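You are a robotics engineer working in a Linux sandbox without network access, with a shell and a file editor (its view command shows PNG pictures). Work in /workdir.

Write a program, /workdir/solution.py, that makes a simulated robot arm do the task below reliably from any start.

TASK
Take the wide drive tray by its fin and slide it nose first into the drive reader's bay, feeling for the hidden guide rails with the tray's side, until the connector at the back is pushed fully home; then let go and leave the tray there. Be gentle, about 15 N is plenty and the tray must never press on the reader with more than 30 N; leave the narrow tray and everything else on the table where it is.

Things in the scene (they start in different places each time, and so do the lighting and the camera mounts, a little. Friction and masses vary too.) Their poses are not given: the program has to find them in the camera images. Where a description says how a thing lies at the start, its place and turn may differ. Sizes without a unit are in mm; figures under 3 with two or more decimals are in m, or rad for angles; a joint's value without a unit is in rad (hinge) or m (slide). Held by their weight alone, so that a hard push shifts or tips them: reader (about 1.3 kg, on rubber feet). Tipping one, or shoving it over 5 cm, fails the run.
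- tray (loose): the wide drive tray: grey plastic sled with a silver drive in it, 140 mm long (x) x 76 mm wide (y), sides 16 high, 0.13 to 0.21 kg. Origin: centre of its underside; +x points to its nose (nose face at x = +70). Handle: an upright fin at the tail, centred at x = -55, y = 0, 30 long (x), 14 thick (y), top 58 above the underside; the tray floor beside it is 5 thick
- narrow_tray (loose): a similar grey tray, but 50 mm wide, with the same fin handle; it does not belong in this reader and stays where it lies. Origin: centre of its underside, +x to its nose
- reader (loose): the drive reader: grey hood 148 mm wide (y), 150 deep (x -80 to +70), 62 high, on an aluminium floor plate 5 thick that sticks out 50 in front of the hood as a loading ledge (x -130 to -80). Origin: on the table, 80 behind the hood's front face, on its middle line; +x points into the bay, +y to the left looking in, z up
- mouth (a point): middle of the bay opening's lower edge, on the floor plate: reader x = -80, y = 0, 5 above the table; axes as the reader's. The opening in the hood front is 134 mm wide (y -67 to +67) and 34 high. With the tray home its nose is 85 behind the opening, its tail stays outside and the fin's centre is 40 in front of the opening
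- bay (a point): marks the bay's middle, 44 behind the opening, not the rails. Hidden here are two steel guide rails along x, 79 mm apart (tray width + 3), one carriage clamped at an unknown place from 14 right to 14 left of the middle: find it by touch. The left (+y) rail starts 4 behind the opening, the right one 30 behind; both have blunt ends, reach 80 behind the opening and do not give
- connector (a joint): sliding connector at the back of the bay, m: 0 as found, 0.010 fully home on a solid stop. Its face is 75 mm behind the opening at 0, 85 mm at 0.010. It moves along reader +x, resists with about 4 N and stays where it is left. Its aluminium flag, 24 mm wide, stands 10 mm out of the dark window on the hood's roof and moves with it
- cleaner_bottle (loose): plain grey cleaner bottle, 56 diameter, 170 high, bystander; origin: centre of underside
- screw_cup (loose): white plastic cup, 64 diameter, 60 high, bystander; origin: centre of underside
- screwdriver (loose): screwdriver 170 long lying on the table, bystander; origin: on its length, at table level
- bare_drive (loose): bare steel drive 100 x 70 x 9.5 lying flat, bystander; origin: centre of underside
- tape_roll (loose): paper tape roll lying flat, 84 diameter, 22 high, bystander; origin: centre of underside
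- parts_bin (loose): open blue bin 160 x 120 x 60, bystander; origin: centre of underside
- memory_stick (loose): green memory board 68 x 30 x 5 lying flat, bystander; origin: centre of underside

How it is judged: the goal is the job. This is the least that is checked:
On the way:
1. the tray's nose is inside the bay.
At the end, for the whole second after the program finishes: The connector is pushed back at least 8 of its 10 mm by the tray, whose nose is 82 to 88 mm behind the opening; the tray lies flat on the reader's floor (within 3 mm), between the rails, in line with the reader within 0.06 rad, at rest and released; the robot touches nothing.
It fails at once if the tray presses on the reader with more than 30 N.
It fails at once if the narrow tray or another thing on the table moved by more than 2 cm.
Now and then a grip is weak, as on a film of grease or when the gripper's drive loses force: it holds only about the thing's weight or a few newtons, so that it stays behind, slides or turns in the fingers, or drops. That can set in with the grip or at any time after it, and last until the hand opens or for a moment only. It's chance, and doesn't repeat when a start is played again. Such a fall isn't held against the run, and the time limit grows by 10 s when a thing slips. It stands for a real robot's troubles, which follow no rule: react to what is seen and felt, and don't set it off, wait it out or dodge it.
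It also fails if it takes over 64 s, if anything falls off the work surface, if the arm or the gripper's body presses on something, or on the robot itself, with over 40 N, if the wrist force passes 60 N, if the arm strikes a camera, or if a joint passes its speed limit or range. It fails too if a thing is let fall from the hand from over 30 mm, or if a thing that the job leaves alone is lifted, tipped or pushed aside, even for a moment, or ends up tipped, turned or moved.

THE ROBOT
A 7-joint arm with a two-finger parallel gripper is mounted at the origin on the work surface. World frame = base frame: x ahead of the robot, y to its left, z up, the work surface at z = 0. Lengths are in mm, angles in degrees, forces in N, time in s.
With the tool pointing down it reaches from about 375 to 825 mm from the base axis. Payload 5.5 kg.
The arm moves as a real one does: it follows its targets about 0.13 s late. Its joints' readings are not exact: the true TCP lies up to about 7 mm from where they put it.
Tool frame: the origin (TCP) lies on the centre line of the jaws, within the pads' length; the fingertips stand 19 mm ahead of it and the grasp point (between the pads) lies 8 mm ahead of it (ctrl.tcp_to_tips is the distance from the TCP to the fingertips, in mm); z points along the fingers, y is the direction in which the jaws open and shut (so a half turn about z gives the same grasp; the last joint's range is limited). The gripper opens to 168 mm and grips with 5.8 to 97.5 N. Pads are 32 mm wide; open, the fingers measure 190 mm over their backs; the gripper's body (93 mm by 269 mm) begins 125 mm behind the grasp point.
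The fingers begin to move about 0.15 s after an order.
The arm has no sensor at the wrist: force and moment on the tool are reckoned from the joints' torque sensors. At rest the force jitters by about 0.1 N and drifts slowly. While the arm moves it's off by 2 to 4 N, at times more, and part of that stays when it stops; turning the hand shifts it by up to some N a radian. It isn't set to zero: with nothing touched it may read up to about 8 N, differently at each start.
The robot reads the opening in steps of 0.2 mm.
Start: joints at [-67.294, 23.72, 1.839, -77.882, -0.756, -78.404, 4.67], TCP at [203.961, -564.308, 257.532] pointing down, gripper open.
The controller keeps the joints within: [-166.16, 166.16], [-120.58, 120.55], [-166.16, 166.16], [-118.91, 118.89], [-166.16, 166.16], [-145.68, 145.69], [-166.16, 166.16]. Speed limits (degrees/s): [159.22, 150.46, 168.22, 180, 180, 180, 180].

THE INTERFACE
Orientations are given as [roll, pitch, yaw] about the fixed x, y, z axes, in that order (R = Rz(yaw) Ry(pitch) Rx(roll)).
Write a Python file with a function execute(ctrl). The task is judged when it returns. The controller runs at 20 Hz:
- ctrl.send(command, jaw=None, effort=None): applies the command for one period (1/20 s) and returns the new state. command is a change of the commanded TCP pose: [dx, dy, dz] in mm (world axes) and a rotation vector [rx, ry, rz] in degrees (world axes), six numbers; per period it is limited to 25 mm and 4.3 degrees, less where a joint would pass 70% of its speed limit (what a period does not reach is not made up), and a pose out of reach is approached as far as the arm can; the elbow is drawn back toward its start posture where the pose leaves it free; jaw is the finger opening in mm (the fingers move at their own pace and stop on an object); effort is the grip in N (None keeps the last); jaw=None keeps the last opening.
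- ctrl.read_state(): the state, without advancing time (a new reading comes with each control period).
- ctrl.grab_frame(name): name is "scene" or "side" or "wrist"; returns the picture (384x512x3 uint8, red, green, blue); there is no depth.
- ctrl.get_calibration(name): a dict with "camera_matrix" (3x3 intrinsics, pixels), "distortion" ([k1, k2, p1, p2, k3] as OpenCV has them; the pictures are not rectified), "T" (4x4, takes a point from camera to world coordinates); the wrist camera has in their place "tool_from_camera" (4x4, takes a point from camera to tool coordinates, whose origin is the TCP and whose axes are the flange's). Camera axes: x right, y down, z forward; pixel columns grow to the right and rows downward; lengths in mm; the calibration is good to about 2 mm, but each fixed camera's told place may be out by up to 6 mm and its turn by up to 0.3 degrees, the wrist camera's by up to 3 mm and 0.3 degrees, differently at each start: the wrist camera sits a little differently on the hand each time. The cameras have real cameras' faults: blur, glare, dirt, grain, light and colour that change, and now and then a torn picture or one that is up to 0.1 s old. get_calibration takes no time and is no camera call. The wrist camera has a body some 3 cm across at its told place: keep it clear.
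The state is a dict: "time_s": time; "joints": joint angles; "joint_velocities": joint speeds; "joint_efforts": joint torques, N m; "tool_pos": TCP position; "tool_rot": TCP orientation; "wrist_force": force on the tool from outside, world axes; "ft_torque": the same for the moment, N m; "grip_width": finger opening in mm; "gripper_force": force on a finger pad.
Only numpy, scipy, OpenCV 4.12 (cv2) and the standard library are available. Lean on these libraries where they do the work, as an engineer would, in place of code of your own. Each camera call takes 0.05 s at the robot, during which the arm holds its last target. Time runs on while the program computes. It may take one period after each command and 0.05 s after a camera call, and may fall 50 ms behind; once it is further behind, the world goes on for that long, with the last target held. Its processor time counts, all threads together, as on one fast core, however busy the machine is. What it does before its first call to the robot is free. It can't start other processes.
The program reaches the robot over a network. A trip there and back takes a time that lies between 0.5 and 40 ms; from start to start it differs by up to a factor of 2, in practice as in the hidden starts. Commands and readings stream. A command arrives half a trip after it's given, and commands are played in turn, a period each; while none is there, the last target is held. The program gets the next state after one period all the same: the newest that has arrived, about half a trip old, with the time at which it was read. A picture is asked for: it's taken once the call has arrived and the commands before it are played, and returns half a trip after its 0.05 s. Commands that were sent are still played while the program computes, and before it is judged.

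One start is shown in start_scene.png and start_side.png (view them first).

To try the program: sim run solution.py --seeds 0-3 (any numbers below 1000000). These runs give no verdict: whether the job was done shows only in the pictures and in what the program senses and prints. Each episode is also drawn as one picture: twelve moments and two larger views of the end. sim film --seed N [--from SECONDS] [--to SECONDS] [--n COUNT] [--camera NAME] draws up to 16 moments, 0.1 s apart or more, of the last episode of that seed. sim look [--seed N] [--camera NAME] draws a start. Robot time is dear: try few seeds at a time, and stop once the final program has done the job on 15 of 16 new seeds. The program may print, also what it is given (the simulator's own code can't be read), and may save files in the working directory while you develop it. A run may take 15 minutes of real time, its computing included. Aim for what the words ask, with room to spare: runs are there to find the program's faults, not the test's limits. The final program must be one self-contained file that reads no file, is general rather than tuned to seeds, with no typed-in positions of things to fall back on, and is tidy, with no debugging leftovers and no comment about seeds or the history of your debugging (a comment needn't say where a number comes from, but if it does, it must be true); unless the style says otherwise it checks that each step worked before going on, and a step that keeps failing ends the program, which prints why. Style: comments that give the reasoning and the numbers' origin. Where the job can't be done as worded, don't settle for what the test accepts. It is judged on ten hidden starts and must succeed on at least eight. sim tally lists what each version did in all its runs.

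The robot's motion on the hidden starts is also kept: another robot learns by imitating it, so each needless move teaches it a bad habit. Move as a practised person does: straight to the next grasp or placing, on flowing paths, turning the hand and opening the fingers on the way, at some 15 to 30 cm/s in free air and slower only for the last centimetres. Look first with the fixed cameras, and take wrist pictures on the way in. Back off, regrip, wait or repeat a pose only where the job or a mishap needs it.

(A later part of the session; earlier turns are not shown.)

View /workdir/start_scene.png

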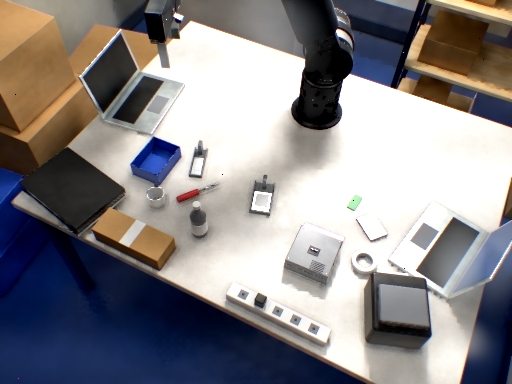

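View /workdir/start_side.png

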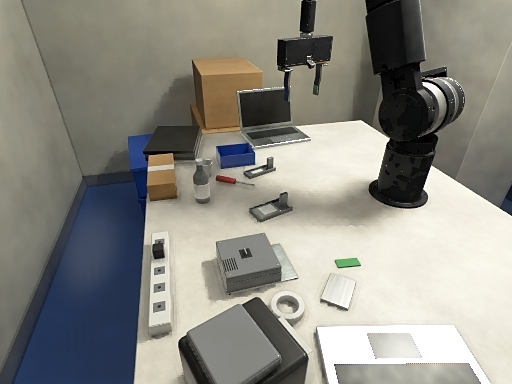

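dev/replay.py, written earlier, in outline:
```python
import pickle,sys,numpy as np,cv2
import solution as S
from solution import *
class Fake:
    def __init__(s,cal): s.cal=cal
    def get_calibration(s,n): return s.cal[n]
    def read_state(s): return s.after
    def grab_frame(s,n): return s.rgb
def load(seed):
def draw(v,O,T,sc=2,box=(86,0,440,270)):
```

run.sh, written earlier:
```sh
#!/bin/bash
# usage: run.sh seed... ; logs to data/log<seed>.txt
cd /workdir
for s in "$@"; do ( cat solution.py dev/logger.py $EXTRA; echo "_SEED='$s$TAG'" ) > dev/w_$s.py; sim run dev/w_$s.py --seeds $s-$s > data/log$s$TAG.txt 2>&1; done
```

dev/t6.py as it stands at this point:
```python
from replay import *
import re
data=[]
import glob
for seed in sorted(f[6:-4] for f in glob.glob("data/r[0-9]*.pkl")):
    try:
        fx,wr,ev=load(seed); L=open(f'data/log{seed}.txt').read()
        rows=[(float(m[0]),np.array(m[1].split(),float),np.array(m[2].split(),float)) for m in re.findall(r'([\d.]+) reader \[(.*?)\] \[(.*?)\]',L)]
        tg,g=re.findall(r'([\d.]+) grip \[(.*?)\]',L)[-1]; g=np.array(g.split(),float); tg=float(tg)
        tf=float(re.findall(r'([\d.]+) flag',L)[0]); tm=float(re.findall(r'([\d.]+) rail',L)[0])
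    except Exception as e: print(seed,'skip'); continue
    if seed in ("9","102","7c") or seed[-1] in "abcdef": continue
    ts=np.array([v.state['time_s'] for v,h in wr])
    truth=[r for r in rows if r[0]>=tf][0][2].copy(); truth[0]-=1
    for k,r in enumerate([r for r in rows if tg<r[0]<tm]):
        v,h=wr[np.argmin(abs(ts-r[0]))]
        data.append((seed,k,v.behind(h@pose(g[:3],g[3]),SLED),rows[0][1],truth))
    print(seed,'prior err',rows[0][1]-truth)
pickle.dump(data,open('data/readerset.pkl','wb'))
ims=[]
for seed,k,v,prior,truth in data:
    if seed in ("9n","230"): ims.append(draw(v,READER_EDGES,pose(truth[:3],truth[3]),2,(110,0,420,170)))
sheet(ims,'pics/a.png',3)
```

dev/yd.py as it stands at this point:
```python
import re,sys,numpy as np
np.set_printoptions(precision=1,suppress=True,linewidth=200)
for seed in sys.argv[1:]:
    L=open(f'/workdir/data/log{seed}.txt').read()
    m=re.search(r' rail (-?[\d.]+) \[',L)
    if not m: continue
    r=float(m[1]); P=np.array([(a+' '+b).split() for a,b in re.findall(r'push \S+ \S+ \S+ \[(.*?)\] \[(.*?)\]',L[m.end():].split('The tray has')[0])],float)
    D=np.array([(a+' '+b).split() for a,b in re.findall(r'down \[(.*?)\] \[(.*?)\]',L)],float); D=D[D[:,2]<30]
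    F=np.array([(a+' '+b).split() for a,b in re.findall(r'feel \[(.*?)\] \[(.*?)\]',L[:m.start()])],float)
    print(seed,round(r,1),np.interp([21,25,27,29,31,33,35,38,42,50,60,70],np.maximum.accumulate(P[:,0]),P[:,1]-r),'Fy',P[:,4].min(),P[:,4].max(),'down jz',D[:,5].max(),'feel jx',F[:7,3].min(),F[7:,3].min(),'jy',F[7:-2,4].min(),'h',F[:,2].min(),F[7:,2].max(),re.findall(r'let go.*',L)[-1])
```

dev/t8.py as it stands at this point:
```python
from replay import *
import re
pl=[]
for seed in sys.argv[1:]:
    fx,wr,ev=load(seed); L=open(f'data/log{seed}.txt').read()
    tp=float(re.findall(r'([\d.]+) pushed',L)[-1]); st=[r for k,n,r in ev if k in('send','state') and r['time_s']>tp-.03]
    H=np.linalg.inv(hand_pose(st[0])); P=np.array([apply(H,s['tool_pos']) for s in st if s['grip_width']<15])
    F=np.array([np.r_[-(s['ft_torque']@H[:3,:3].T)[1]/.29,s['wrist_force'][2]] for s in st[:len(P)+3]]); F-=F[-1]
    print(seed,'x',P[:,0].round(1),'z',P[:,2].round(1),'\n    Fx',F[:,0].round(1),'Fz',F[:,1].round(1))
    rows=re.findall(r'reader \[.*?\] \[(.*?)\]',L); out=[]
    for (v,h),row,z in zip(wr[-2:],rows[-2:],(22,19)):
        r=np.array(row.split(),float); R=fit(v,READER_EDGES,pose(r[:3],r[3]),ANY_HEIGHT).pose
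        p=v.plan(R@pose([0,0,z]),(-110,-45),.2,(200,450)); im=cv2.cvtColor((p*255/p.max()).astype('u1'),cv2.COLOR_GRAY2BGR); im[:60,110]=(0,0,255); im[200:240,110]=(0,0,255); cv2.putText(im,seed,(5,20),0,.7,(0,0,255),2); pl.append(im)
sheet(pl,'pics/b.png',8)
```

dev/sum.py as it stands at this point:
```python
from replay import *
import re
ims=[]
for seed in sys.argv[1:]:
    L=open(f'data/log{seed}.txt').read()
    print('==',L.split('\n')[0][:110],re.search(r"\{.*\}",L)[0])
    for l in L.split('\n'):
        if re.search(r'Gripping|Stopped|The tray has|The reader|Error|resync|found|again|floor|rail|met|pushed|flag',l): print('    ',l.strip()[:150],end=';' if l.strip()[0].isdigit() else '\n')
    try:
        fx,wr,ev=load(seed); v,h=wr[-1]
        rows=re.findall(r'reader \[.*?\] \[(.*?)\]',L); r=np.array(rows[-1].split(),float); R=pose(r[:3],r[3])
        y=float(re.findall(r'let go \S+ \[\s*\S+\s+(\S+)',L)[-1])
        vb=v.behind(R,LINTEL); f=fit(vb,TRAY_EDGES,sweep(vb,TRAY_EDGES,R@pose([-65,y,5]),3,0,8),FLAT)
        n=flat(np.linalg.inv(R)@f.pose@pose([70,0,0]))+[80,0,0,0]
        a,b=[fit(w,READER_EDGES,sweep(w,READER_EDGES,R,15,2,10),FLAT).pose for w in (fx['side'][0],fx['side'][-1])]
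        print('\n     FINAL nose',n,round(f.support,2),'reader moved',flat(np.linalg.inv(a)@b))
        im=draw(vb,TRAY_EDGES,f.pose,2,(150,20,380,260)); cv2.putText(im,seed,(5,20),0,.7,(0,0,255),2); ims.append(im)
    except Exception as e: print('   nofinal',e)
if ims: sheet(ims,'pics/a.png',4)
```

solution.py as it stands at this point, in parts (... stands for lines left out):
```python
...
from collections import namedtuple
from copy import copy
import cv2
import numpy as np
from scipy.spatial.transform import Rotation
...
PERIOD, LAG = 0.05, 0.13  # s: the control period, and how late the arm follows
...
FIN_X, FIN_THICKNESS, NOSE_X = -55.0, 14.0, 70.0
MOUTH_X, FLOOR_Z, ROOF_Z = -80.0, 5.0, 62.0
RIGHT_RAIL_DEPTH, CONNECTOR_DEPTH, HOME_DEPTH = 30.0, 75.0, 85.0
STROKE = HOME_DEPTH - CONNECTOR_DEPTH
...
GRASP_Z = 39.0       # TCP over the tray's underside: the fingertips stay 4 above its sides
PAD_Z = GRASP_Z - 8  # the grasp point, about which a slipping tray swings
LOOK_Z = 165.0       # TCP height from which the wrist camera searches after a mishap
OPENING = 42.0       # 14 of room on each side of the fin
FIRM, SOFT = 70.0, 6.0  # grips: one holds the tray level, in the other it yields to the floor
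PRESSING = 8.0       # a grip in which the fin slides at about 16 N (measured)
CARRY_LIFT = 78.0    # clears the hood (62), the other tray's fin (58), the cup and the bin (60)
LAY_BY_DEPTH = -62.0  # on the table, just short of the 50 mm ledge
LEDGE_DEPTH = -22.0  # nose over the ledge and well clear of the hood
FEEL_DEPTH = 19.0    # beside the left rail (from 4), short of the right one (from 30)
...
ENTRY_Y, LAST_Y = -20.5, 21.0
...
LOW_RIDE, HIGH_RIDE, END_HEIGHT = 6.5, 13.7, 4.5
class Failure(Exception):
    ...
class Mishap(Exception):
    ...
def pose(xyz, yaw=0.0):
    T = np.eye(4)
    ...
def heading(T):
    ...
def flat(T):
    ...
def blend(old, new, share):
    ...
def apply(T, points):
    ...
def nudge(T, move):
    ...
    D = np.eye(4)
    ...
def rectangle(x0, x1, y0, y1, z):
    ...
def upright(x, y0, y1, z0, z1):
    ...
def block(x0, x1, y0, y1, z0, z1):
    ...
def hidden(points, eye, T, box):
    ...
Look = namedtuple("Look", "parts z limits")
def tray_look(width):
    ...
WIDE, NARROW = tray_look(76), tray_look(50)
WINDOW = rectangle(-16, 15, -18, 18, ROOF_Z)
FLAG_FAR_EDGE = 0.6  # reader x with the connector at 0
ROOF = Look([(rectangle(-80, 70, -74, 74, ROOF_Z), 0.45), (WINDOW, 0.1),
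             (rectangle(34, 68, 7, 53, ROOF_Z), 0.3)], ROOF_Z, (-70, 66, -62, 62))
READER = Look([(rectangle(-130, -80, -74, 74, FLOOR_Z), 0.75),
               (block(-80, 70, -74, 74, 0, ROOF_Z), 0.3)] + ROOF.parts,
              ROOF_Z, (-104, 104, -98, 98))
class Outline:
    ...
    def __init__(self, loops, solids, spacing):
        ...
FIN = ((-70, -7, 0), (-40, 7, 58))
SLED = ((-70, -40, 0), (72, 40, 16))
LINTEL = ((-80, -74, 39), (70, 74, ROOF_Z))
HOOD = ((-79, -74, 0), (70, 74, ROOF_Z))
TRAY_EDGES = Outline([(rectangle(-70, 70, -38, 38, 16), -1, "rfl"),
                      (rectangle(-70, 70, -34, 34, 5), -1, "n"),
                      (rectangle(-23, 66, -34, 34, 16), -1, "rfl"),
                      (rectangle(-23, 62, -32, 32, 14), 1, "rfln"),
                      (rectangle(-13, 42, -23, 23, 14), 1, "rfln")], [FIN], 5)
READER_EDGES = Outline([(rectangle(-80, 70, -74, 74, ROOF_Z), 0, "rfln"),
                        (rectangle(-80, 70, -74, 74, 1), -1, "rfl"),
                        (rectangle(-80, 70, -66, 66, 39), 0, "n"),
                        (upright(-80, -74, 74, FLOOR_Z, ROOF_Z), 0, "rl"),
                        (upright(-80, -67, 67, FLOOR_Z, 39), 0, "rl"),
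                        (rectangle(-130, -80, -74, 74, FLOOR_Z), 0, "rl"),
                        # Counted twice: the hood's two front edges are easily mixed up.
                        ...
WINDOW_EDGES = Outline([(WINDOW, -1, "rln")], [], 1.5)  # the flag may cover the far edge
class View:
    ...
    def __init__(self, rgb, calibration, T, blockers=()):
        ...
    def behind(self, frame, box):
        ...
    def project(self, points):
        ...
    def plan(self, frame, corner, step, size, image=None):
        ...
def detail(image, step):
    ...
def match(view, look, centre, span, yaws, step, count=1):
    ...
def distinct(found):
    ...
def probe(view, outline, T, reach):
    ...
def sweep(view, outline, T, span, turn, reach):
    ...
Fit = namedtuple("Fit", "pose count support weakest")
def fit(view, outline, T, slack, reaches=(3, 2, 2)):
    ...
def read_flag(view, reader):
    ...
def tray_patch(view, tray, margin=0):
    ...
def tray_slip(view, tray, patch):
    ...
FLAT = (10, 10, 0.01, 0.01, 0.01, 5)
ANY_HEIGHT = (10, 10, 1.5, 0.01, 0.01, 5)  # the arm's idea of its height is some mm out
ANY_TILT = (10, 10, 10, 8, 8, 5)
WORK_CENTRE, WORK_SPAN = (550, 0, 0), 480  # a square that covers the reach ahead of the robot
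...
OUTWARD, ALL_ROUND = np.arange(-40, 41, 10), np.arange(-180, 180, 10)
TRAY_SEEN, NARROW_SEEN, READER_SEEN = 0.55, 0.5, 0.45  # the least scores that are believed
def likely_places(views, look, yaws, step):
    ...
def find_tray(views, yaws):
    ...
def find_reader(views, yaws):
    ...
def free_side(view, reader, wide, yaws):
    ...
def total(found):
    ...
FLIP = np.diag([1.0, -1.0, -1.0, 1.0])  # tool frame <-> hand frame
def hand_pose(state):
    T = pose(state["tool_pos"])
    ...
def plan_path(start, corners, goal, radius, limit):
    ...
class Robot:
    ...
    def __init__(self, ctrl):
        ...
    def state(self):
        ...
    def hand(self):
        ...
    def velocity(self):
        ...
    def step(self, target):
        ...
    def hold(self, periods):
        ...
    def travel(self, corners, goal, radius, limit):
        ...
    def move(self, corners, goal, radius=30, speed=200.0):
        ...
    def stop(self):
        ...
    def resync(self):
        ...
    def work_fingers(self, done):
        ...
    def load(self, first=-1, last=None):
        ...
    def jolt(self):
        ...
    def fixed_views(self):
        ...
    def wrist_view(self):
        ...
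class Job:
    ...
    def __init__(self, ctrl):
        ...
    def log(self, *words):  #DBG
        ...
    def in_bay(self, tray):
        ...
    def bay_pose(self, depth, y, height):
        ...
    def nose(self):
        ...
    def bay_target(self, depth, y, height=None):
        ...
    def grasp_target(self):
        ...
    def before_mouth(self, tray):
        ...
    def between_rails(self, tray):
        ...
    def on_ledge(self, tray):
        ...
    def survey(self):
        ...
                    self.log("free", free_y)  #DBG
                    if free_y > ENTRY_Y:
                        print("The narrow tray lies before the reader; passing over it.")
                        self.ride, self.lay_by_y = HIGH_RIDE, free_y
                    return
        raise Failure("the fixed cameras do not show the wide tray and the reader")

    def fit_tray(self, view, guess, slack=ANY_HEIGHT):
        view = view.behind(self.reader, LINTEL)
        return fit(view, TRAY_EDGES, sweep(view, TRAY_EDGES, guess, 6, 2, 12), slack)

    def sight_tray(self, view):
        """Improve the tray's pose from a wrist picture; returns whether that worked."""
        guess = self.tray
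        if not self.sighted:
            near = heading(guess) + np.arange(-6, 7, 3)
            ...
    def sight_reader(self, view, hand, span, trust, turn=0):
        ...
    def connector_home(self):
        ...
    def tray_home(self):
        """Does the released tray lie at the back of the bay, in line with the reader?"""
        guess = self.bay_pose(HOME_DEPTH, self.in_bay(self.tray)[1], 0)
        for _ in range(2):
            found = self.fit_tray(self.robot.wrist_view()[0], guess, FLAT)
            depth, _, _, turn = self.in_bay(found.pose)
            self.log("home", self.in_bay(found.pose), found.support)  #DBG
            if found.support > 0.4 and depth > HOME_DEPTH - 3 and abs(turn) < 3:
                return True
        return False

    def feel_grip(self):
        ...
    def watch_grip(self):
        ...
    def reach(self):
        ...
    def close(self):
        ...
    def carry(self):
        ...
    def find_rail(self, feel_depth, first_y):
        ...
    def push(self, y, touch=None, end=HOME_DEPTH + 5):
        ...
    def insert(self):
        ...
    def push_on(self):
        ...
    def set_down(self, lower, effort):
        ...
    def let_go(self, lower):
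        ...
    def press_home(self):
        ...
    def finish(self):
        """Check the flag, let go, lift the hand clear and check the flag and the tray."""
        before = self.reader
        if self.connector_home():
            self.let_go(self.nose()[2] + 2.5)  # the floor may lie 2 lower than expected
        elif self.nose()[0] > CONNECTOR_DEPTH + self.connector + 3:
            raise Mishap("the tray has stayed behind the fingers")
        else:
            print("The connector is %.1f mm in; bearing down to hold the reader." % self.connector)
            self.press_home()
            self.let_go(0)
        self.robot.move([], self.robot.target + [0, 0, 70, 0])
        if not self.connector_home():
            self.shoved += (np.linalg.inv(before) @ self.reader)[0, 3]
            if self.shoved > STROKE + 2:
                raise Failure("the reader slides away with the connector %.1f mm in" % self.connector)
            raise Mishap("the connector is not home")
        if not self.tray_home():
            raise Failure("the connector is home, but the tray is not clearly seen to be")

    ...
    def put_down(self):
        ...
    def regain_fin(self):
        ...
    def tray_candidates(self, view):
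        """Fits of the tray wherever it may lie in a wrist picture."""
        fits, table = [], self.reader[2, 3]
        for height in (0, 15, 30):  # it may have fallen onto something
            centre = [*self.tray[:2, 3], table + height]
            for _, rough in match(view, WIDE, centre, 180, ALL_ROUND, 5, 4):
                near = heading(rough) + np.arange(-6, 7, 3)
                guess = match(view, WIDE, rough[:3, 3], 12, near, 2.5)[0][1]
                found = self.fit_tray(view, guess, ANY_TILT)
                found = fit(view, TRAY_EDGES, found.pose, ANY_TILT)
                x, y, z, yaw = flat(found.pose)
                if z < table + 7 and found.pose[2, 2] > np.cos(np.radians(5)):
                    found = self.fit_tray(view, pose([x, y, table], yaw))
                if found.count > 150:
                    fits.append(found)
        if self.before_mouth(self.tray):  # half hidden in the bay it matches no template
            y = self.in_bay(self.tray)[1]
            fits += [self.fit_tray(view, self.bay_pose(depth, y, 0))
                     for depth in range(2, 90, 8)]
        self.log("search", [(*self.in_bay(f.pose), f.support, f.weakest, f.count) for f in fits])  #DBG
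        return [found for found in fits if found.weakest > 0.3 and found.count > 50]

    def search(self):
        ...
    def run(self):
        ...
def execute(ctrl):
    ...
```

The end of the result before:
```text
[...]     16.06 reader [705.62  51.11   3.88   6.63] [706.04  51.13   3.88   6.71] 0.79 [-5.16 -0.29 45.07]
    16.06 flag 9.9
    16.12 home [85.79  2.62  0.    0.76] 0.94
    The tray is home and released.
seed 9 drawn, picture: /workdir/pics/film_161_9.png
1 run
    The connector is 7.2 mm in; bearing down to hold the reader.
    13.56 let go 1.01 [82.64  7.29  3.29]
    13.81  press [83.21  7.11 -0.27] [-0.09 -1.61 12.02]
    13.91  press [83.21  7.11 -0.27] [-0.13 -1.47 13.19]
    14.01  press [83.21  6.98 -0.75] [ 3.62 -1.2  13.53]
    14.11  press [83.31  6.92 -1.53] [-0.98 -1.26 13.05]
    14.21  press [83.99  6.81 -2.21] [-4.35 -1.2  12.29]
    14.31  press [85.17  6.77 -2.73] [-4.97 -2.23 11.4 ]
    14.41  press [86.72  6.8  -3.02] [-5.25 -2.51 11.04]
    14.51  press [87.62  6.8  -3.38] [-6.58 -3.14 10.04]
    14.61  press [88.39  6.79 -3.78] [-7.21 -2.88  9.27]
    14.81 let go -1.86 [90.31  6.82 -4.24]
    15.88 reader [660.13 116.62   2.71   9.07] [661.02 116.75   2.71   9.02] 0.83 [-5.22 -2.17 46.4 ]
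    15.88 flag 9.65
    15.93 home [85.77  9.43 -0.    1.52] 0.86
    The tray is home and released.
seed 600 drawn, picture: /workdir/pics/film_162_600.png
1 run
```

```bash
cd /workdir && tail -9 data/log2t.txt | cut -c1-130; cat > dev/t12.py <<'E'
from replay import *
import re,glob
ims=[];res={}
for f in sorted(glob.glob('data/r[0-9]*.pkl')):
    seed=f[6:-4]; L=open(f'data/log{seed}.txt').read()
    if 'home' not in L or 'slides' in L or 'only' in L: continue
    try:
        fx,wr,ev=load(seed); r=np.array(re.findall(r'reader \[.*?\] \[(.*?)\]',L)[-1].split(),float); R=pose(r[:3],r[3]); y=float(re.findall(r'let go \S+ \[\s*\S+\s+(\S+)',L)[-1])
    except Exception: continue
    vb=wr[-1][0].behind(R,LINTEL); G=R@pose([-65,y,5])
    for name,(sp,tu,re_) in dict(a=(6,2,12),b=(3,0,8),c=(4.5,0,8),d=(6,0,10)).items():
        f=fit(vb,TRAY_EDGES,sweep(vb,TRAY_EDGES,G,sp,tu,re_),FLAT); n=flat(np.linalg.inv(R)@f.pose@pose([70,0,0]))+[80,0,0,0]
        res.setdefault(name,[]).append((seed,n[0],n[3],f.support))
for k,v in res.items(): print(k,len(v),[(s,round(a,1),round(b,1),round(c,2)) for s,a,b,c in v if a<83 or a>87.5 or abs(b)>2 or c<.5])
E
python dev/t12.py
```

```text
    14.86  press [89.18  2.38 -5.36] [-8.52  1.42  9.31]
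    15.06 let go -1.36 [90.85  2.33 -5.9 ]
    16.12 reader [599.68  64.09   1.91  -9.43] [600.08  63.68   1.91  -9.42] 0.82 [ -6.35 -11.39  47.05]
    16.12 flag 9.65
    16.18 home [89.5  -1.85  0.    0.  ] 0.0
    16.24 home [89.5  -1.85  0.    0.  ] 0.0
    Stopped: the connector is home, but the tray is not clearly seen to be.
seed 2 drawn, picture: /workdir/pics/film_160_2.png
1 run
a 62 [('102', np.float64(89.3), np.float64(1.7), np.float64(0.86)), ('110', np.float64(89.0), np.float64(0.1), np.float64(0.82)), ('12', np.float64(89.5), np.float64(1.2), np.float64(0.82)), ('14a', np.float64(88.4), np.float64(1.3), np.float64(0.91)), ('2t', np.float64(89.5), np.float64(-0.0), 0.0), ('3a', np.float64(89.2), np.float64(-0.1), np.float64(0.95)), ('7b', np.float64(88.8), np.float64(0.4), np.float64(0.9)), ('7c', np.float64(88.9), np.float64(-0.1), np.float64(0.95))]
b 62 [('12', np.float64(88.8), np.float64(0.4), np.float64(0.68)), ('7b', np.float64(88.8), np.float64(0.4), np.float64(0.9)), ('7c', np.float64(88.8), np.float64(-0.5), np.float64(0.94))]
c 62 [('102', np.float64(89.3), np.float64(1.3), np.float64(0.91)), ('12', np.float64(88.8), np.float64(0.4), np.float64(0.85)), ('2t', np.float64(89.5), np.float64(-0.0), 0.0), ('3a', np.float64(89.2), np.float64(0.0), np.float64(0.95)), ('7b', np.float64(88.8), np.float64(0.4), np.float64(0.9)), ('7c', np.float64(88.9), np.float64(-0.1), np.float64(0.95))]
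d 62 [('102', np.float64(89.3), np.float64(1.3), np.float64(0.91)), ('110', np.float64(89.4), np.float64(0.7), np.float64(0.73)), ('12', np.float64(89.5), np.float64(1.2), np.float64(0.82)), ('2t', np.float64(89.5), np.float64(-0.0), 0.0), ('3a', np.float64(89.2), np.float64(0.0), np.float64(0.95)), ('7b', np.float64(88.8), np.float64(0.4), np.float64(0.9)), ('7c', np.float64(88.9), np.float64(-0.1), np.float64(0.95))]
```

```bash
cd /workdir && python - <<'E'
import re,ast
s=open('solution.py').read()
def rep(a,b,n=1):
    global s
    assert s.count(a)==n,(a,s.count(a))
    s=s.replace(a,b)
rep('''    def fit_tray(self, view, guess, slack=ANY_HEIGHT):
        view = view.behind(self.reader, LINTEL)
        return fit(view, TRAY_EDGES, sweep(view, TRAY_EDGES, guess, 6, 2, 12), slack)
''','''    def fit_tray(self, view, guess, slack=ANY_HEIGHT, span=6, turn=2):
        view = view.behind(self.reader, LINTEL)
        return fit(view, TRAY_EDGES, sweep(view, TRAY_EDGES, guess, span, turn, 12), slack)
''')
rep("self.fit_tray(self.robot.wrist_view()[0], guess, FLAT)","self.fit_tray(self.robot.wrist_view()[0], guess, FLAT, span=3, turn=0)")
rep('''            fits += [self.fit_tray(view, self.bay_pose(depth, y, 0))
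                     for depth in range(2, 90, 8)]
''','''            for depth in np.arange(CONNECTOR_DEPTH + self.connector, 0, -8):
                found = self.fit_tray(view, self.bay_pose(depth, y, 0))
                if self.in_bay(found.pose)[0] < CONNECTOR_DEPTH + self.connector + 5:
                    fits.append(found)
''')
rep('''                raise Failure("the reader slides away with the connector %.1f mm in" % self.connector)
''','''                raise Failure("the reader slides away before the connector goes home")
''')
open('dev/debug.py','w').write(s)
s=''.join(l for l in s.splitlines(True) if '#DBG' not in l)
s=re.sub(r'\n\n\n(    # ----)',r'\n\n\1',s)
open('solution.py','w').write(s)
t=ast.parse(s)
names={n.id for n in ast.walk(t) if isinstance(n,ast.Name) and isinstance(n.ctx,ast.Load)}|{n.attr for n in ast.walk(t) if isinstance(n,ast.Attribute)}
defs={n.name for n in ast.walk(t) if isinstance(n,(ast.FunctionDef,ast.ClassDef))}|{n.id for n in ast.walk(t) if isinstance(n,ast.Name) and isinstance(n.ctx,ast.Store)}
print('unused',defs-names, len(s.split('\n')),'lines', max(map(len,s.split('\n'))))
E
sed -i 's/cat solution.py/cat dev\/debug.py/' dev/run.sh
TAG=f EXTRA=dev/fault.py dev/run.sh 11 & TAG=b EXTRA=dev/fault.py dev/run.sh 10 & wait; python dev/sum.py 11f 10b; sed -n '1,50p;/def push(self/,/# ---- after a mishap/p' solution.py
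```

```text
unused {'_', '__init__', 'execute'} 1092 lines 100
== seed 11: ran (27.12 s, 0.66 s of it while the program computed) {'wrist_N': 6.89, 'joint_speed': 0.33}
     9.96 rail -7.57 [ 0.19 -1.89  0.77];     12.11 met 74.73;     12.76 pushed 85.59 [0.03 0.02 0.52] 4.78;     12.82 flag 6.4;     12.88 flag 6.4;     Gripping afresh: the tray has stayed behind the fingers.
     13.60 again [4.44 1.87 6.52 0.31] 0.83 0.54 22;     14.97 flag 5.9;     15.03 flag 5.9;     15.09 found [81.18 -5.    0.25  0.8 ] 0.0 True;     Gripping afresh: the grip has gone weak.
     18.76 again [1.57 1.92 5.25 0.12] 0.66 0.41 39;     20.12 flag 5.9;     20.18 flag 5.9;     20.25 found [77.87 -4.17  0.28  0.58] 0.0 True;     24.08 pushed 87.5 [-4.61  0.84  1.39] 4.59;     24.15 flag 9.9;     25.62 flag 9.9;
     FINAL nose [85.4  -5.33  5.    0.88] 0.83 reader moved [ 2.78  4.16  0.   -1.07]
== seed 10: ran (23.19 s, 0.45 s of it while the program computed) {'wrist_N': 7.95, 'joint_speed': 0.35}
     10.43 rail 1.2 [ 0.17 -2.28  0.31];     13.53 pushed 89.47 [ 0.22 -1.11  1.93] 6.5;     13.59 flag -0.35;     13.67 flag -0.35;     Gripping afresh: the tray has stayed behind the fingers.
     14.43 again [2.78 2.61 6.41 0.03] 0.0 0.0 0;     15.81 flag -0.35;     15.88 flag -0.6;     15.95 found [68.29  1.38  0.44  0.3 ] 0.0 True;     20.12 pushed 87.7 [-3.79 -1.17  0.68] 4.5;     20.20 flag 9.9;     21.67 flag 9.65;
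     FINAL nose [85.51  1.41  5.    0.43] 0.7 reader moved [ 2.71  3.44 -0.    0.54]
"""Slide the wide drive tray into the reader, finding the hidden rails by touch.

Lengths are in mm, angles in degrees, forces in N. Poses are 4x4 matrices. The
"hand" frame is the tool frame turned so that z points up; its x axis points to
the wrist camera's side, which is where the tray's nose is held.
"""
from collections import namedtuple
from copy import copy

import cv2
import numpy as np
from scipy.spatial.transform import Rotation

cv2.setNumThreads(1)  # processor time of all threads counts against the clock

PERIOD, LAG = 0.05, 0.13  # s: the control period, and how late the arm follows

# Sizes from the task description.
FIN_X, FIN_THICKNESS, NOSE_X = -55.0, 14.0, 70.0
MOUTH_X, FLOOR_Z, ROOF_Z = -80.0, 5.0, 62.0
RIGHT_RAIL_DEPTH, CONNECTOR_DEPTH, HOME_DEPTH = 30.0, 75.0, 85.0
STROKE = HOME_DEPTH - CONNECTOR_DEPTH

# "Depth" is how far the nose is behind the opening; y is along the reader's own y axis.
GRASP_Z = 39.0       # TCP over the tray's underside: the fingertips stay 4 above its sides
PAD_Z = GRASP_Z - 8  # the grasp point, about which a slipping tray swings
LOOK_Z = 165.0       # TCP height from which the wrist camera searches after a mishap
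OPENING = 42.0       # 14 of room on each side of the fin
FIRM, SOFT = 70.0, 6.0  # grips: one holds the tray level, in the other it yields to the floor
PRESSING = 8.0       # a grip in which the fin slides at about 16 N (measured)
CARRY_LIFT = 78.0    # clears the hood (62), the other tray's fin (58), the cup and the bin (60)
LAY_BY_DEPTH = -62.0  # on the table, just short of the 50 mm ledge
LEDGE_DEPTH = -22.0  # nose over the ledge and well clear of the hood
FEEL_DEPTH = 19.0    # beside the left rail (from 4), short of the right one (from 30)
# The tray's centre must enter between y = -29 (the opening's side, -67 + 38) and
# y = -12.5 (the left rail at its rightmost, -14 + 39.5 - 38), and meets that rail by +15.5.
ENTRY_Y, LAST_Y = -20.5, 21.0
# The arm is very stiff vertically and a tray pushed while it bears on the floor digs in, so it
# rides above the floor, whose height is known to about 2 (measured). Riding low, its tail passes
# over flat things on the table (up to 9.5). Riding high, it passes over the narrow tray's sides
# (from 11) and still under the lintel (up to 18). The push ends at the last height.
LOW_RIDE, HIGH_RIDE, END_HEIGHT = 6.5, 13.7, 4.5


class Failure(Exception):
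    """The job cannot go on."""


class Mishap(Exception):
    """A step went wrong in a way that a fresh grasp may put right."""
    def push(self, y, touch=None, end=HOME_DEPTH + 5):
        """Slide in from the present depth, centred on y, and press the connector.

        The reader slides on its feet at 4 to 6 N (measured), little more than the connector
        takes, so the solid stop may not be felt. Unless the depths of the touch and the end are
        given, the push therefore ends one stroke after it feels the connector. During the stroke
        the tray sinks: its friction on the connector then presses the reader onto its feet.
        Returns False if the tray is blocked early.
        """
        robot = self.robot
        zero = robot.load(-8, -3)
        depth, height, speed = self.nose()[0], self.ride, 0.0
        patience = 6  # periods for the arm to catch up with the end of the push
        while patience:
            self.feel_grip()
            (at, side, _), load, jolt = self.nose(), robot.load() - zero, robot.jolt()
            if at < CONNECTOR_DEPTH - 10:
                if jolt[0] < -3:  # more than the friction of setting off along the rail
                    robot.stop()
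                    return False
            elif touch is None and jolt[0] < -2.2:  # about half the connector's 4 N
                touch, end = at, at + STROKE - self.connector + 1.2
            if at > end - 0.7 or load[0] < -11 or load[2] > 14:
                break
            speed = min(speed + 8, np.interp(depth, [32, 42, 58, 69], [24, 45, 45, 16]))
            advance = min(speed * PERIOD, end - depth)
            depth += advance
            patience -= advance <= 0
            if jolt[2] > 4 or load[2] > 7:  # something has come up under the tray
                height = min(height + 1, HIGH_RIDE + 1)
            elif touch is not None and depth > touch - 2:
                height = max(height - advance * (self.ride - END_HEIGHT) / STROKE, END_HEIGHT)
            # Stay near the left rail, whose place is known, until past the right one's blunt
            # end, and steer against the drift that the joints' friction causes. Then give way.
            early = np.interp(depth, [38, 60], [1, 0])
            bias = early * (0.9 + np.clip(y + 1.2 - side, 0, 1.2))
            y += 0.04 * (1 - early) * (load[1] - np.clip(load[1], -1.5, 1.5))
            robot.step(self.bay_target(depth, y + bias, height))
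        robot.stop()
        if touch is not None:
            self.connector = min(self.connector + at - touch, STROKE)
        return True

    def insert(self):
        """From the ledge, enter on the right, find the left rail and push the tray home."""
        robot = self.robot
        start = FEEL_DEPTH, ENTRY_Y
        for _ in range(3):
            rail = self.find_rail(*start)
            if rail is not None and self.push(rail - 1.5):  # the rails leave 3 of play
                return
            depth, y, _ = self.nose()
            if rail is not None and depth < RIGHT_RAIL_DEPTH + 12:
                print("The tray has met the right rail's end; feeling for the left rail again.")
                start = depth - 10, y - 4
                robot.move([], self.bay_target(*start))
            else:
                print("The tray has not found its way between the rails; backing out.")
                robot.move([self.bay_target(-10, min(y, LAST_Y) - 1)[:3]],
                           self.bay_target(LEDGE_DEPTH, ENTRY_Y), 8, 80)
                self.sight_reader(*self.watch_grip(), 9, 0.8, 2)
                start = FEEL_DEPTH, ENTRY_Y
        raise Mishap("the tray does not go in between the rails")

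    def push_on(self):
        """Finish the push after a fresh grasp between the rails, going by the flag, not by feel."""
        robot = self.robot
        depth, y, _ = self.nose()
        touch = CONNECTOR_DEPTH + self.connector
        start = self.bay_target(min(depth, touch - 4), y)
        robot.move([self.bay_target(depth, y, END_HEIGHT)[:3]], start, 2)  # off the floor first
        robot.hold(6)  # for a clean force baseline
        if not self.push(y, touch, HOME_DEPTH + 3):  # the seen depth may be 3 out
            raise Mishap("the tray is blocked between the rails")

    def set_down(self, lower, effort):
        """Ease the grip and lower the tray by up to this much, until it rests."""
        robot = self.robot
        robot.effort = effort
        robot.work_fingers(lambda s: s["gripper_force"] < 3 * SOFT)
        zero = robot.load(-2)[2]
        for _ in range(int(lower)):
            robot.step(robot.target - [0, 0, 1, 0])
            if robot.load()[2] - zero > 3:
                break

    def let_go(self, lower):
        robot = self.robot
        self.set_down(lower, SOFT)
        self.tray, self.grip = robot.hand @ self.grip, None
        robot.jaw = OPENING
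        robot.work_fingers(lambda s: s["grip_width"] > FIN_THICKNESS + 10)

    def press_home(self):
        """Push with the tray bearing down on the floor, for a reader that slides too easily.

        That holds the reader twice as much as it drags it: its friction on the table was measured
        at 0.45, the tray's on it at 0.22. The fin slides in the eased grip, which caps the force
        and uses up some of the hand's travel.
        """
        robot = self.robot
        depth, y, height = self.nose()
        self.set_down(height + 2.5, PRESSING)
        height = self.in_bay(pose(robot.target[:3], robot.target[3]) @ self.grip)[2]
        robot.hold(4)
        for travel in np.arange(0, STROKE - self.connector + 7, 12 * PERIOD):
            robot.step(self.bay_target(depth + travel, y, height - 0.2 * travel))
        robot.hold(3)

    def finish(self):
        """Check the flag, let go, lift the hand clear and check the flag and the tray."""
        before = self.reader
        if self.connector_home():
            self.let_go(self.nose()[2] + 2.5)  # the floor may lie 2 lower than expected
        elif self.nose()[0] > CONNECTOR_DEPTH + self.connector + 3:
            raise Mishap("the tray has stayed behind the fingers")
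        else:
            print("The connector is %.1f mm in; bearing down to hold the reader." % self.connector)
            self.press_home()
            self.let_go(0)
        self.robot.move([], self.robot.target + [0, 0, 70, 0])
        if not self.connector_home():
            self.shoved += (np.linalg.inv(before) @ self.reader)[0, 3]
            if self.shoved > STROKE + 2:
                raise Failure("the reader slides away before the connector goes home")
            raise Mishap("the connector is not home")
        if not self.tray_home():
            raise Failure("the connector is home, but the tray is not clearly seen to be")

    # ---- after a mishap
```

```bash
cd /workdir && python - <<'E'
for f in ('solution.py','dev/debug.py'):
    s=open(f).read()
    a=s.index("# The arm is very stiff vertically"); b=s.index("LOW_RIDE, HIGH_RIDE, END_HEIGHT =")
    s=s[:a]+'''# The arm is very stiff vertically, and a firmly held tray digs in if it is pushed while it bears
# on the floor. So it rides above the floor, whose height is known to about 2 (measured). Riding
# low, its tail passes over flat things on the table (up to 9.5). Riding high, it passes over the
# narrow tray's sides (from 11) and still under the lintel (up to 18). In the connector's stroke
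# it sinks towards the end height.
'''+s[b:]
    open(f,'w').write(s)
E
md5sum solution.py; (for r in 800-801 802-803 804-805 806-807; do sim run solution.py --seeds $r > data/final_$r.txt 2>&1 & done; wait); cat data/final_80[0-6]*.txt | grep -v 'printed:\|2 run' | sed 's/(forces smoothed.*limit)//'
```

```text
86d144669eb0ef42e3d6ca2d8ed9e7bc  solution.py
seed 800: ran (14.97 s, 0.18 s of it while the program computed)
  peaks : {'wrist_N': 11.1, 'joint_speed': 0.37}
    The tray is home and released.
seed 801: ran (17.28 s, 0.21 s of it while the program computed)
  peaks : {'wrist_N': 11.95, 'joint_speed': 0.21}
    The tray is home and released.
seed 800 drawn, picture: /workdir/pics/film_171_800.png
seed 801 drawn, picture: /workdir/pics/film_171_801.png
seed 802: ran (15.37 s, 0.19 s of it while the program computed)
  peaks : {'wrist_N': 10.26, 'joint_speed': 0.21}
    The tray is home and released.
seed 803: ran (16.92 s, 0.16 s of it while the program computed)
  peaks : {'wrist_N': 5.66, 'joint_speed': 0.24}
    The tray is home and released.
seed 802 drawn, picture: /workdir/pics/film_169_802.png
seed 803 drawn, picture: /workdir/pics/film_169_803.png
seed 804: ran (16.2 s, 0.19 s of it while the program computed)
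  peaks : {'wrist_N': 9.56, 'joint_speed': 0.26}
    The tray is home and released.
seed 805: ran (16.0 s, 0.16 s of it while the program computed)
  peaks : {'wrist_N': 5.42, 'joint_speed': 0.56}
    The tray is home and released.
seed 804 drawn, picture: /workdir/pics/film_173_804.png
seed 805 drawn, picture: /workdir/pics/film_173_805.png
seed 806: ran (16.19 s, 0.18 s of it while the program computed)
  peaks : {'wrist_N': 11.17, 'joint_speed': 0.33}
    The tray is home and released.
seed 807: ran (15.97 s, 0.2 s of it while the program computed)
  peaks : {'wrist_N': 8.66, 'joint_speed': 0.3}
    The tray is home and released.
seed 806 drawn, picture: /workdir/pics/film_167_806.png
seed 807 drawn, picture: /workdir/pics/film_167_807.png
```

```bash
cd /workdir && (for r in 808-809 810-811 812-813 814-815; do sim run solution.py --seeds $r > data/final_$r.txt 2>&1 & done; wait); cat data/final_808*.txt data/final_81*.txt | grep -v 'printed:\|2 run' | sed 's/(forces smoothed.*limit)//'
python - <<'E'
import cv2,glob,numpy as np
W=[];S=[]
for s in range(800,816):
    a=cv2.imread(glob.glob(f'/workdir/pics/film_*_{s}.png')[0]); w=a[675:990,130:470].copy(); cv2.putText(w,str(s),(4,22),0,.7,(0,0,255),2); W.append(w)
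    p=np.hstack([a[60:170,60:250],a[510:620,960:1150]]); p=cv2.resize(p,None,fx=1.25,fy=1.25,interpolation=cv2.INTER_CUBIC); cv2.putText(p,str(s),(4,16),0,.5,(0,0,255),2); S.append(p)
cv2.imwrite('/workdir/pics/a.png',np.vstack([np.hstack(W[i:i+4]) for i in range(0,16,4)]))
cv2.imwrite('/workdir/pics/b.png',np.vstack([np.hstack(S[i:i+4]) for i in range(0,16,4)]))
E
```

View /workdir/pics/a.png

View /workdir/pics/b.png

```text
seed 808: ran (17.2 s, 0.16 s of it while the program computed)
  peaks : {'wrist_N': 10.34, 'joint_speed': 0.33}
    The tray is home and released.
seed 809: ran (22.07 s, 0.17 s of it while the program computed)
  peaks : {'wrist_N': 5.96, 'joint_speed': 0.2}
    Gripping afresh: the grip has gone weak.
    The tray is home and released.
seed 808 drawn, picture: /workdir/pics/film_181_808.png
seed 809 drawn, picture: /workdir/pics/film_181_809.png
seed 810: ran (16.17 s, 0.18 s of it while the program computed)
  peaks : {'wrist_N': 9.14, 'joint_speed': 0.57}
    The tray is home and released.
seed 811: ran (18.77 s, 0.17 s of it while the program computed)
  peaks : {'wrist_N': 10.84, 'joint_speed': 0.19}
    Gripping afresh: the grip has gone weak.
    The tray is home and released.
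seed 810 drawn, picture: /workdir/pics/film_175_810.png
seed 811 drawn, picture: /workdir/pics/film_175_811.png
seed 812: ran (15.18 s, 0.15 s of it while the program computed)
  peaks : {'wrist_N': 8.39, 'joint_speed': 0.2}
    The tray is home and released.
seed 813: ran (16.92 s, 0.19 s of it while the program computed)
  peaks : {'wrist_N': 7.75, 'joint_speed': 0.21}
    The tray is home and released.
seed 812 drawn, picture: /workdir/pics/film_177_812.png
seed 813 drawn, picture: /workdir/pics/film_177_813.png
seed 814: ran (17.71 s, 0.17 s of it while the program computed)
  peaks : {'wrist_N': 16.4, 'joint_speed': 0.46}
    The connector is 0.0 mm in; bearing down to hold the reader.
    Stopped: the reader slides away before the connector goes home.
seed 815: ran (16.56 s, 0.18 s of it while the program computed)
  peaks : {'wrist_N': 9.84, 'joint_speed': 0.32}
    The tray is home and released.
seed 814 drawn, picture: /workdir/pics/film_179_814.png
seed 815 drawn, picture: /workdir/pics/film_179_815.png
```

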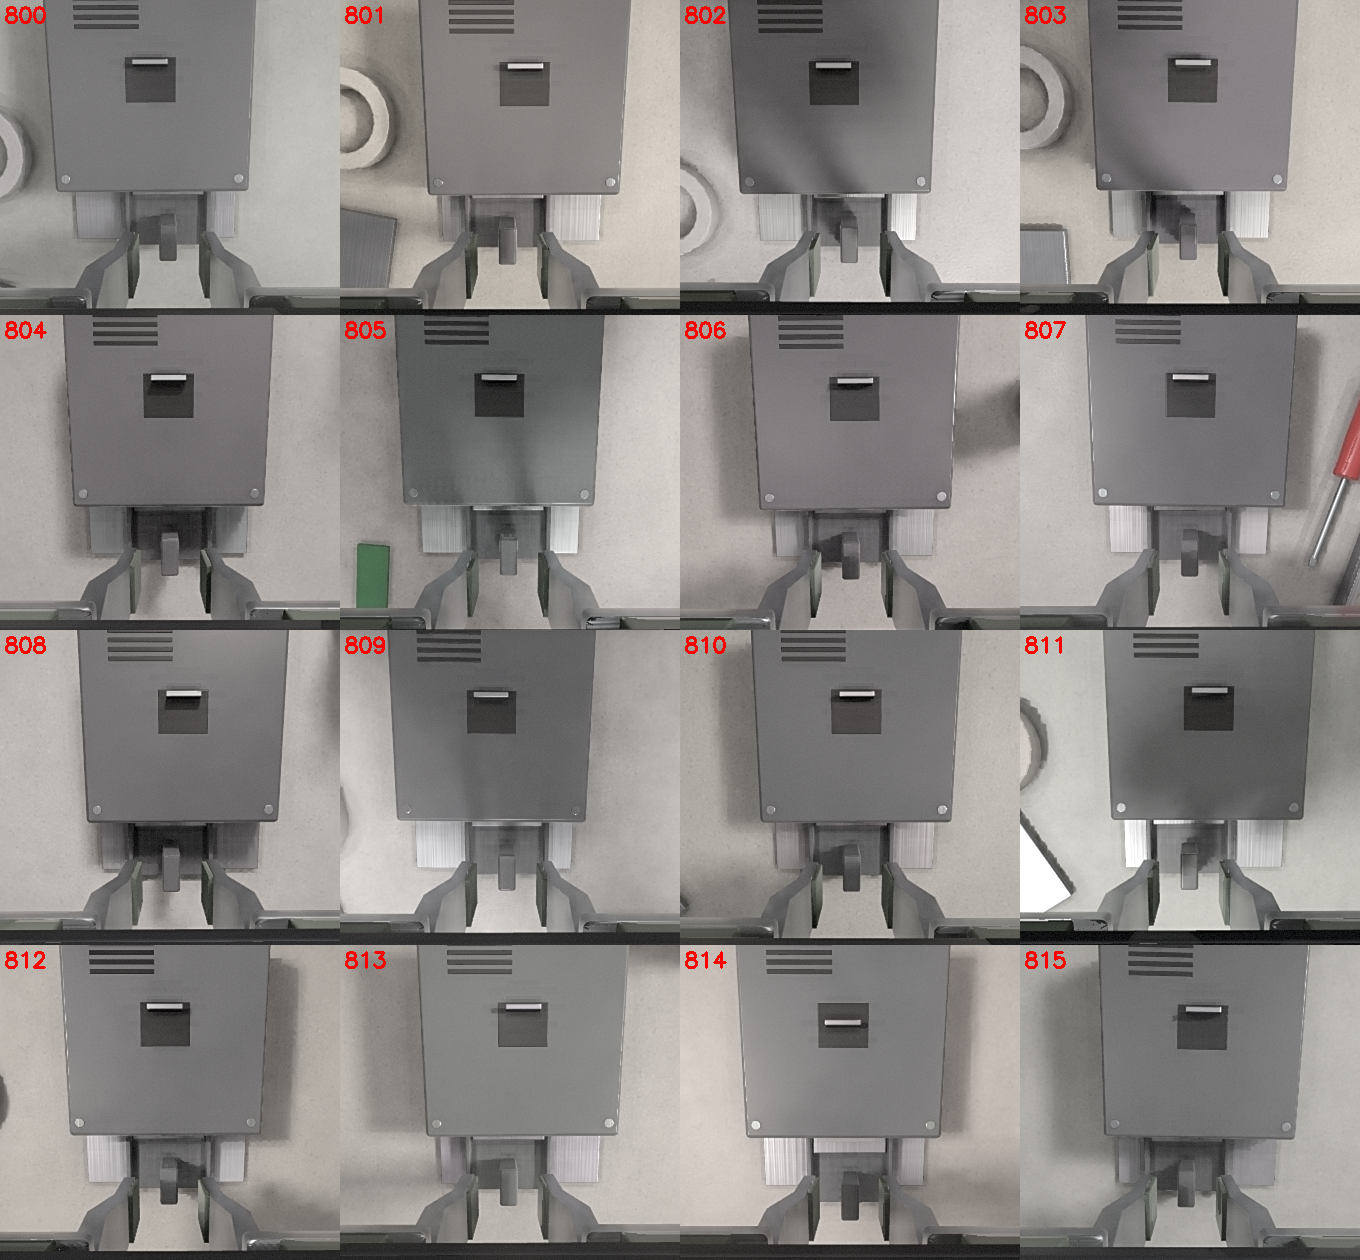

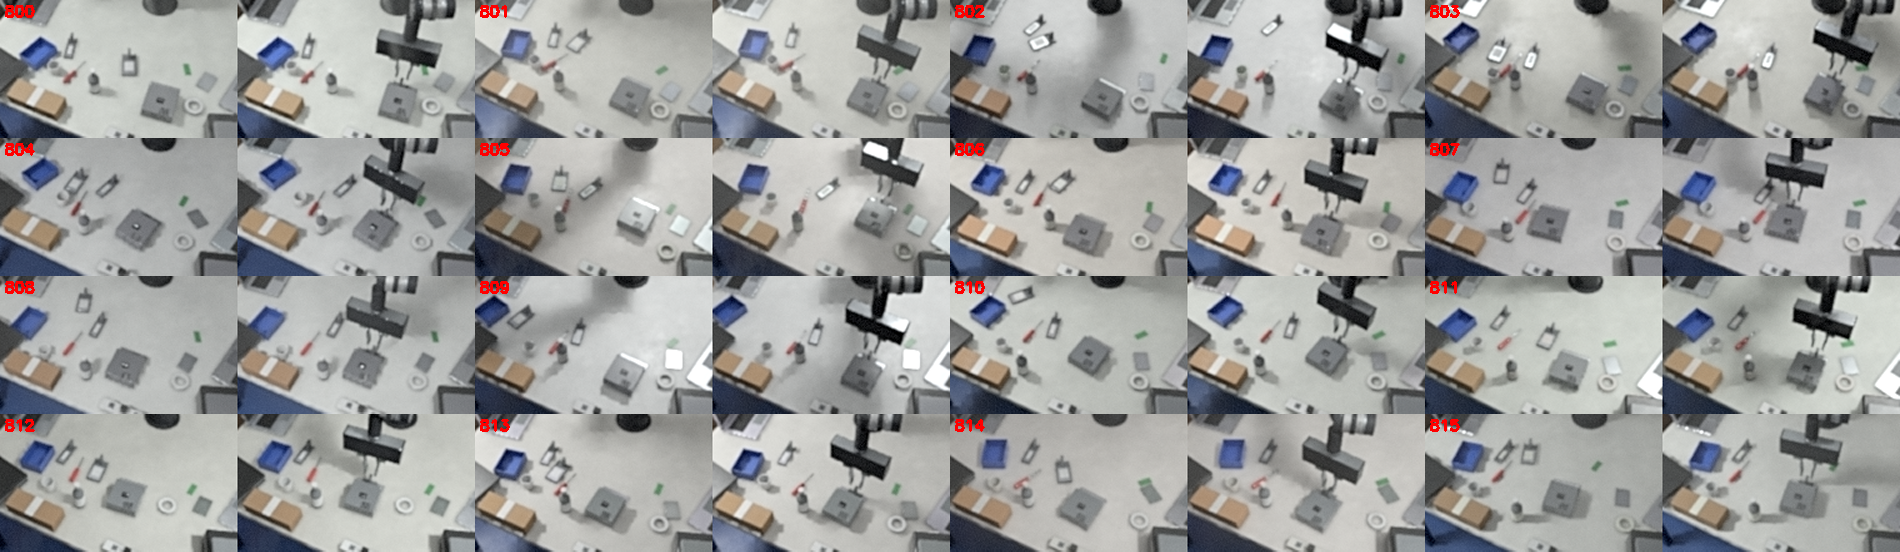

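```bash
cd /workdir && md5sum solution.py && grep -cE 'DBG|seed|open\(|pickle' solution.py; grep -E '^(import|from)' solution.py; sim tally | tail -15 | cut -c1-200; sim tally | wc -l
```

```text
86d144669eb0ef42e3d6ca2d8ed9e7bc  solution.py
0
from collections import namedtuple
from copy import copy
import cv2
import numpy as np
from scipy.spatial.transform import Rotation
versions 1-91: 154 runs
version 92, dev/w_707.py: 1 runs, on seeds 707; peak wrist force 7 N, highest fall 0 mm, largest shift of a thing to be left alone 0 mm
version 93, dev/w_707.py: 1 runs, on seeds 707; peak wrist force 6 N, highest fall 1 mm, largest shift of a thing to be left alone 0 mm
version 94, dev/w_707.py: 1 runs, on seeds 707; peak wrist force 16 N, highest fall 0 mm, largest shift of a thing to be left alone 0 mm
version 95, dev/w_707.py: 1 runs, on seeds 707; peak wrist force 18 N, highest fall 0 mm, largest shift of a thing to be left alone 0 mm
version 96, dev/w_707.py: 1 runs, on seeds 707; peak wrist force 26 N, highest fall 0 mm, largest shift of a thing to be left alone 0 mm
version 97, dev/w_9.py: 1 runs, on seeds 9; peak wrist force 15 N, highest fall 0 mm, largest shift of a thing to be left alone 0 mm
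version 98, dev/w_707.py: 1 runs, on seeds 707; peak wrist force 16 N, highest fall 0 mm, largest shift of a thing to be left alone 0 mm
version 99, dev/w_600.py: 1 runs, on seeds 600; peak wrist force 15 N, highest fall 0 mm, largest shift of a thing to be left alone 0 mm
version 100, dev/w_2.py: 1 runs, on seeds 2; peak wrist force 16 N, highest fall 0 mm, largest shift of a thing to be left alone 0 mm
version 101, dev/w_10.py: 1 runs, on seeds 10; peak wrist force 8 N, highest fall 1 mm, largest shift of a thing to be left alone 0 mm
version 102, dev/w_11.py: 1 runs, on seeds 11; peak wrist force 7 N, highest fall 0 mm, largest shift of a thing to be left alone 0 mm
version 103, solution.py as it stands: 16 runs, on seeds 800-815; peak wrist force 16 N, highest fall 0 mm, largest shift of a thing to be left alone 0 mm
13
```

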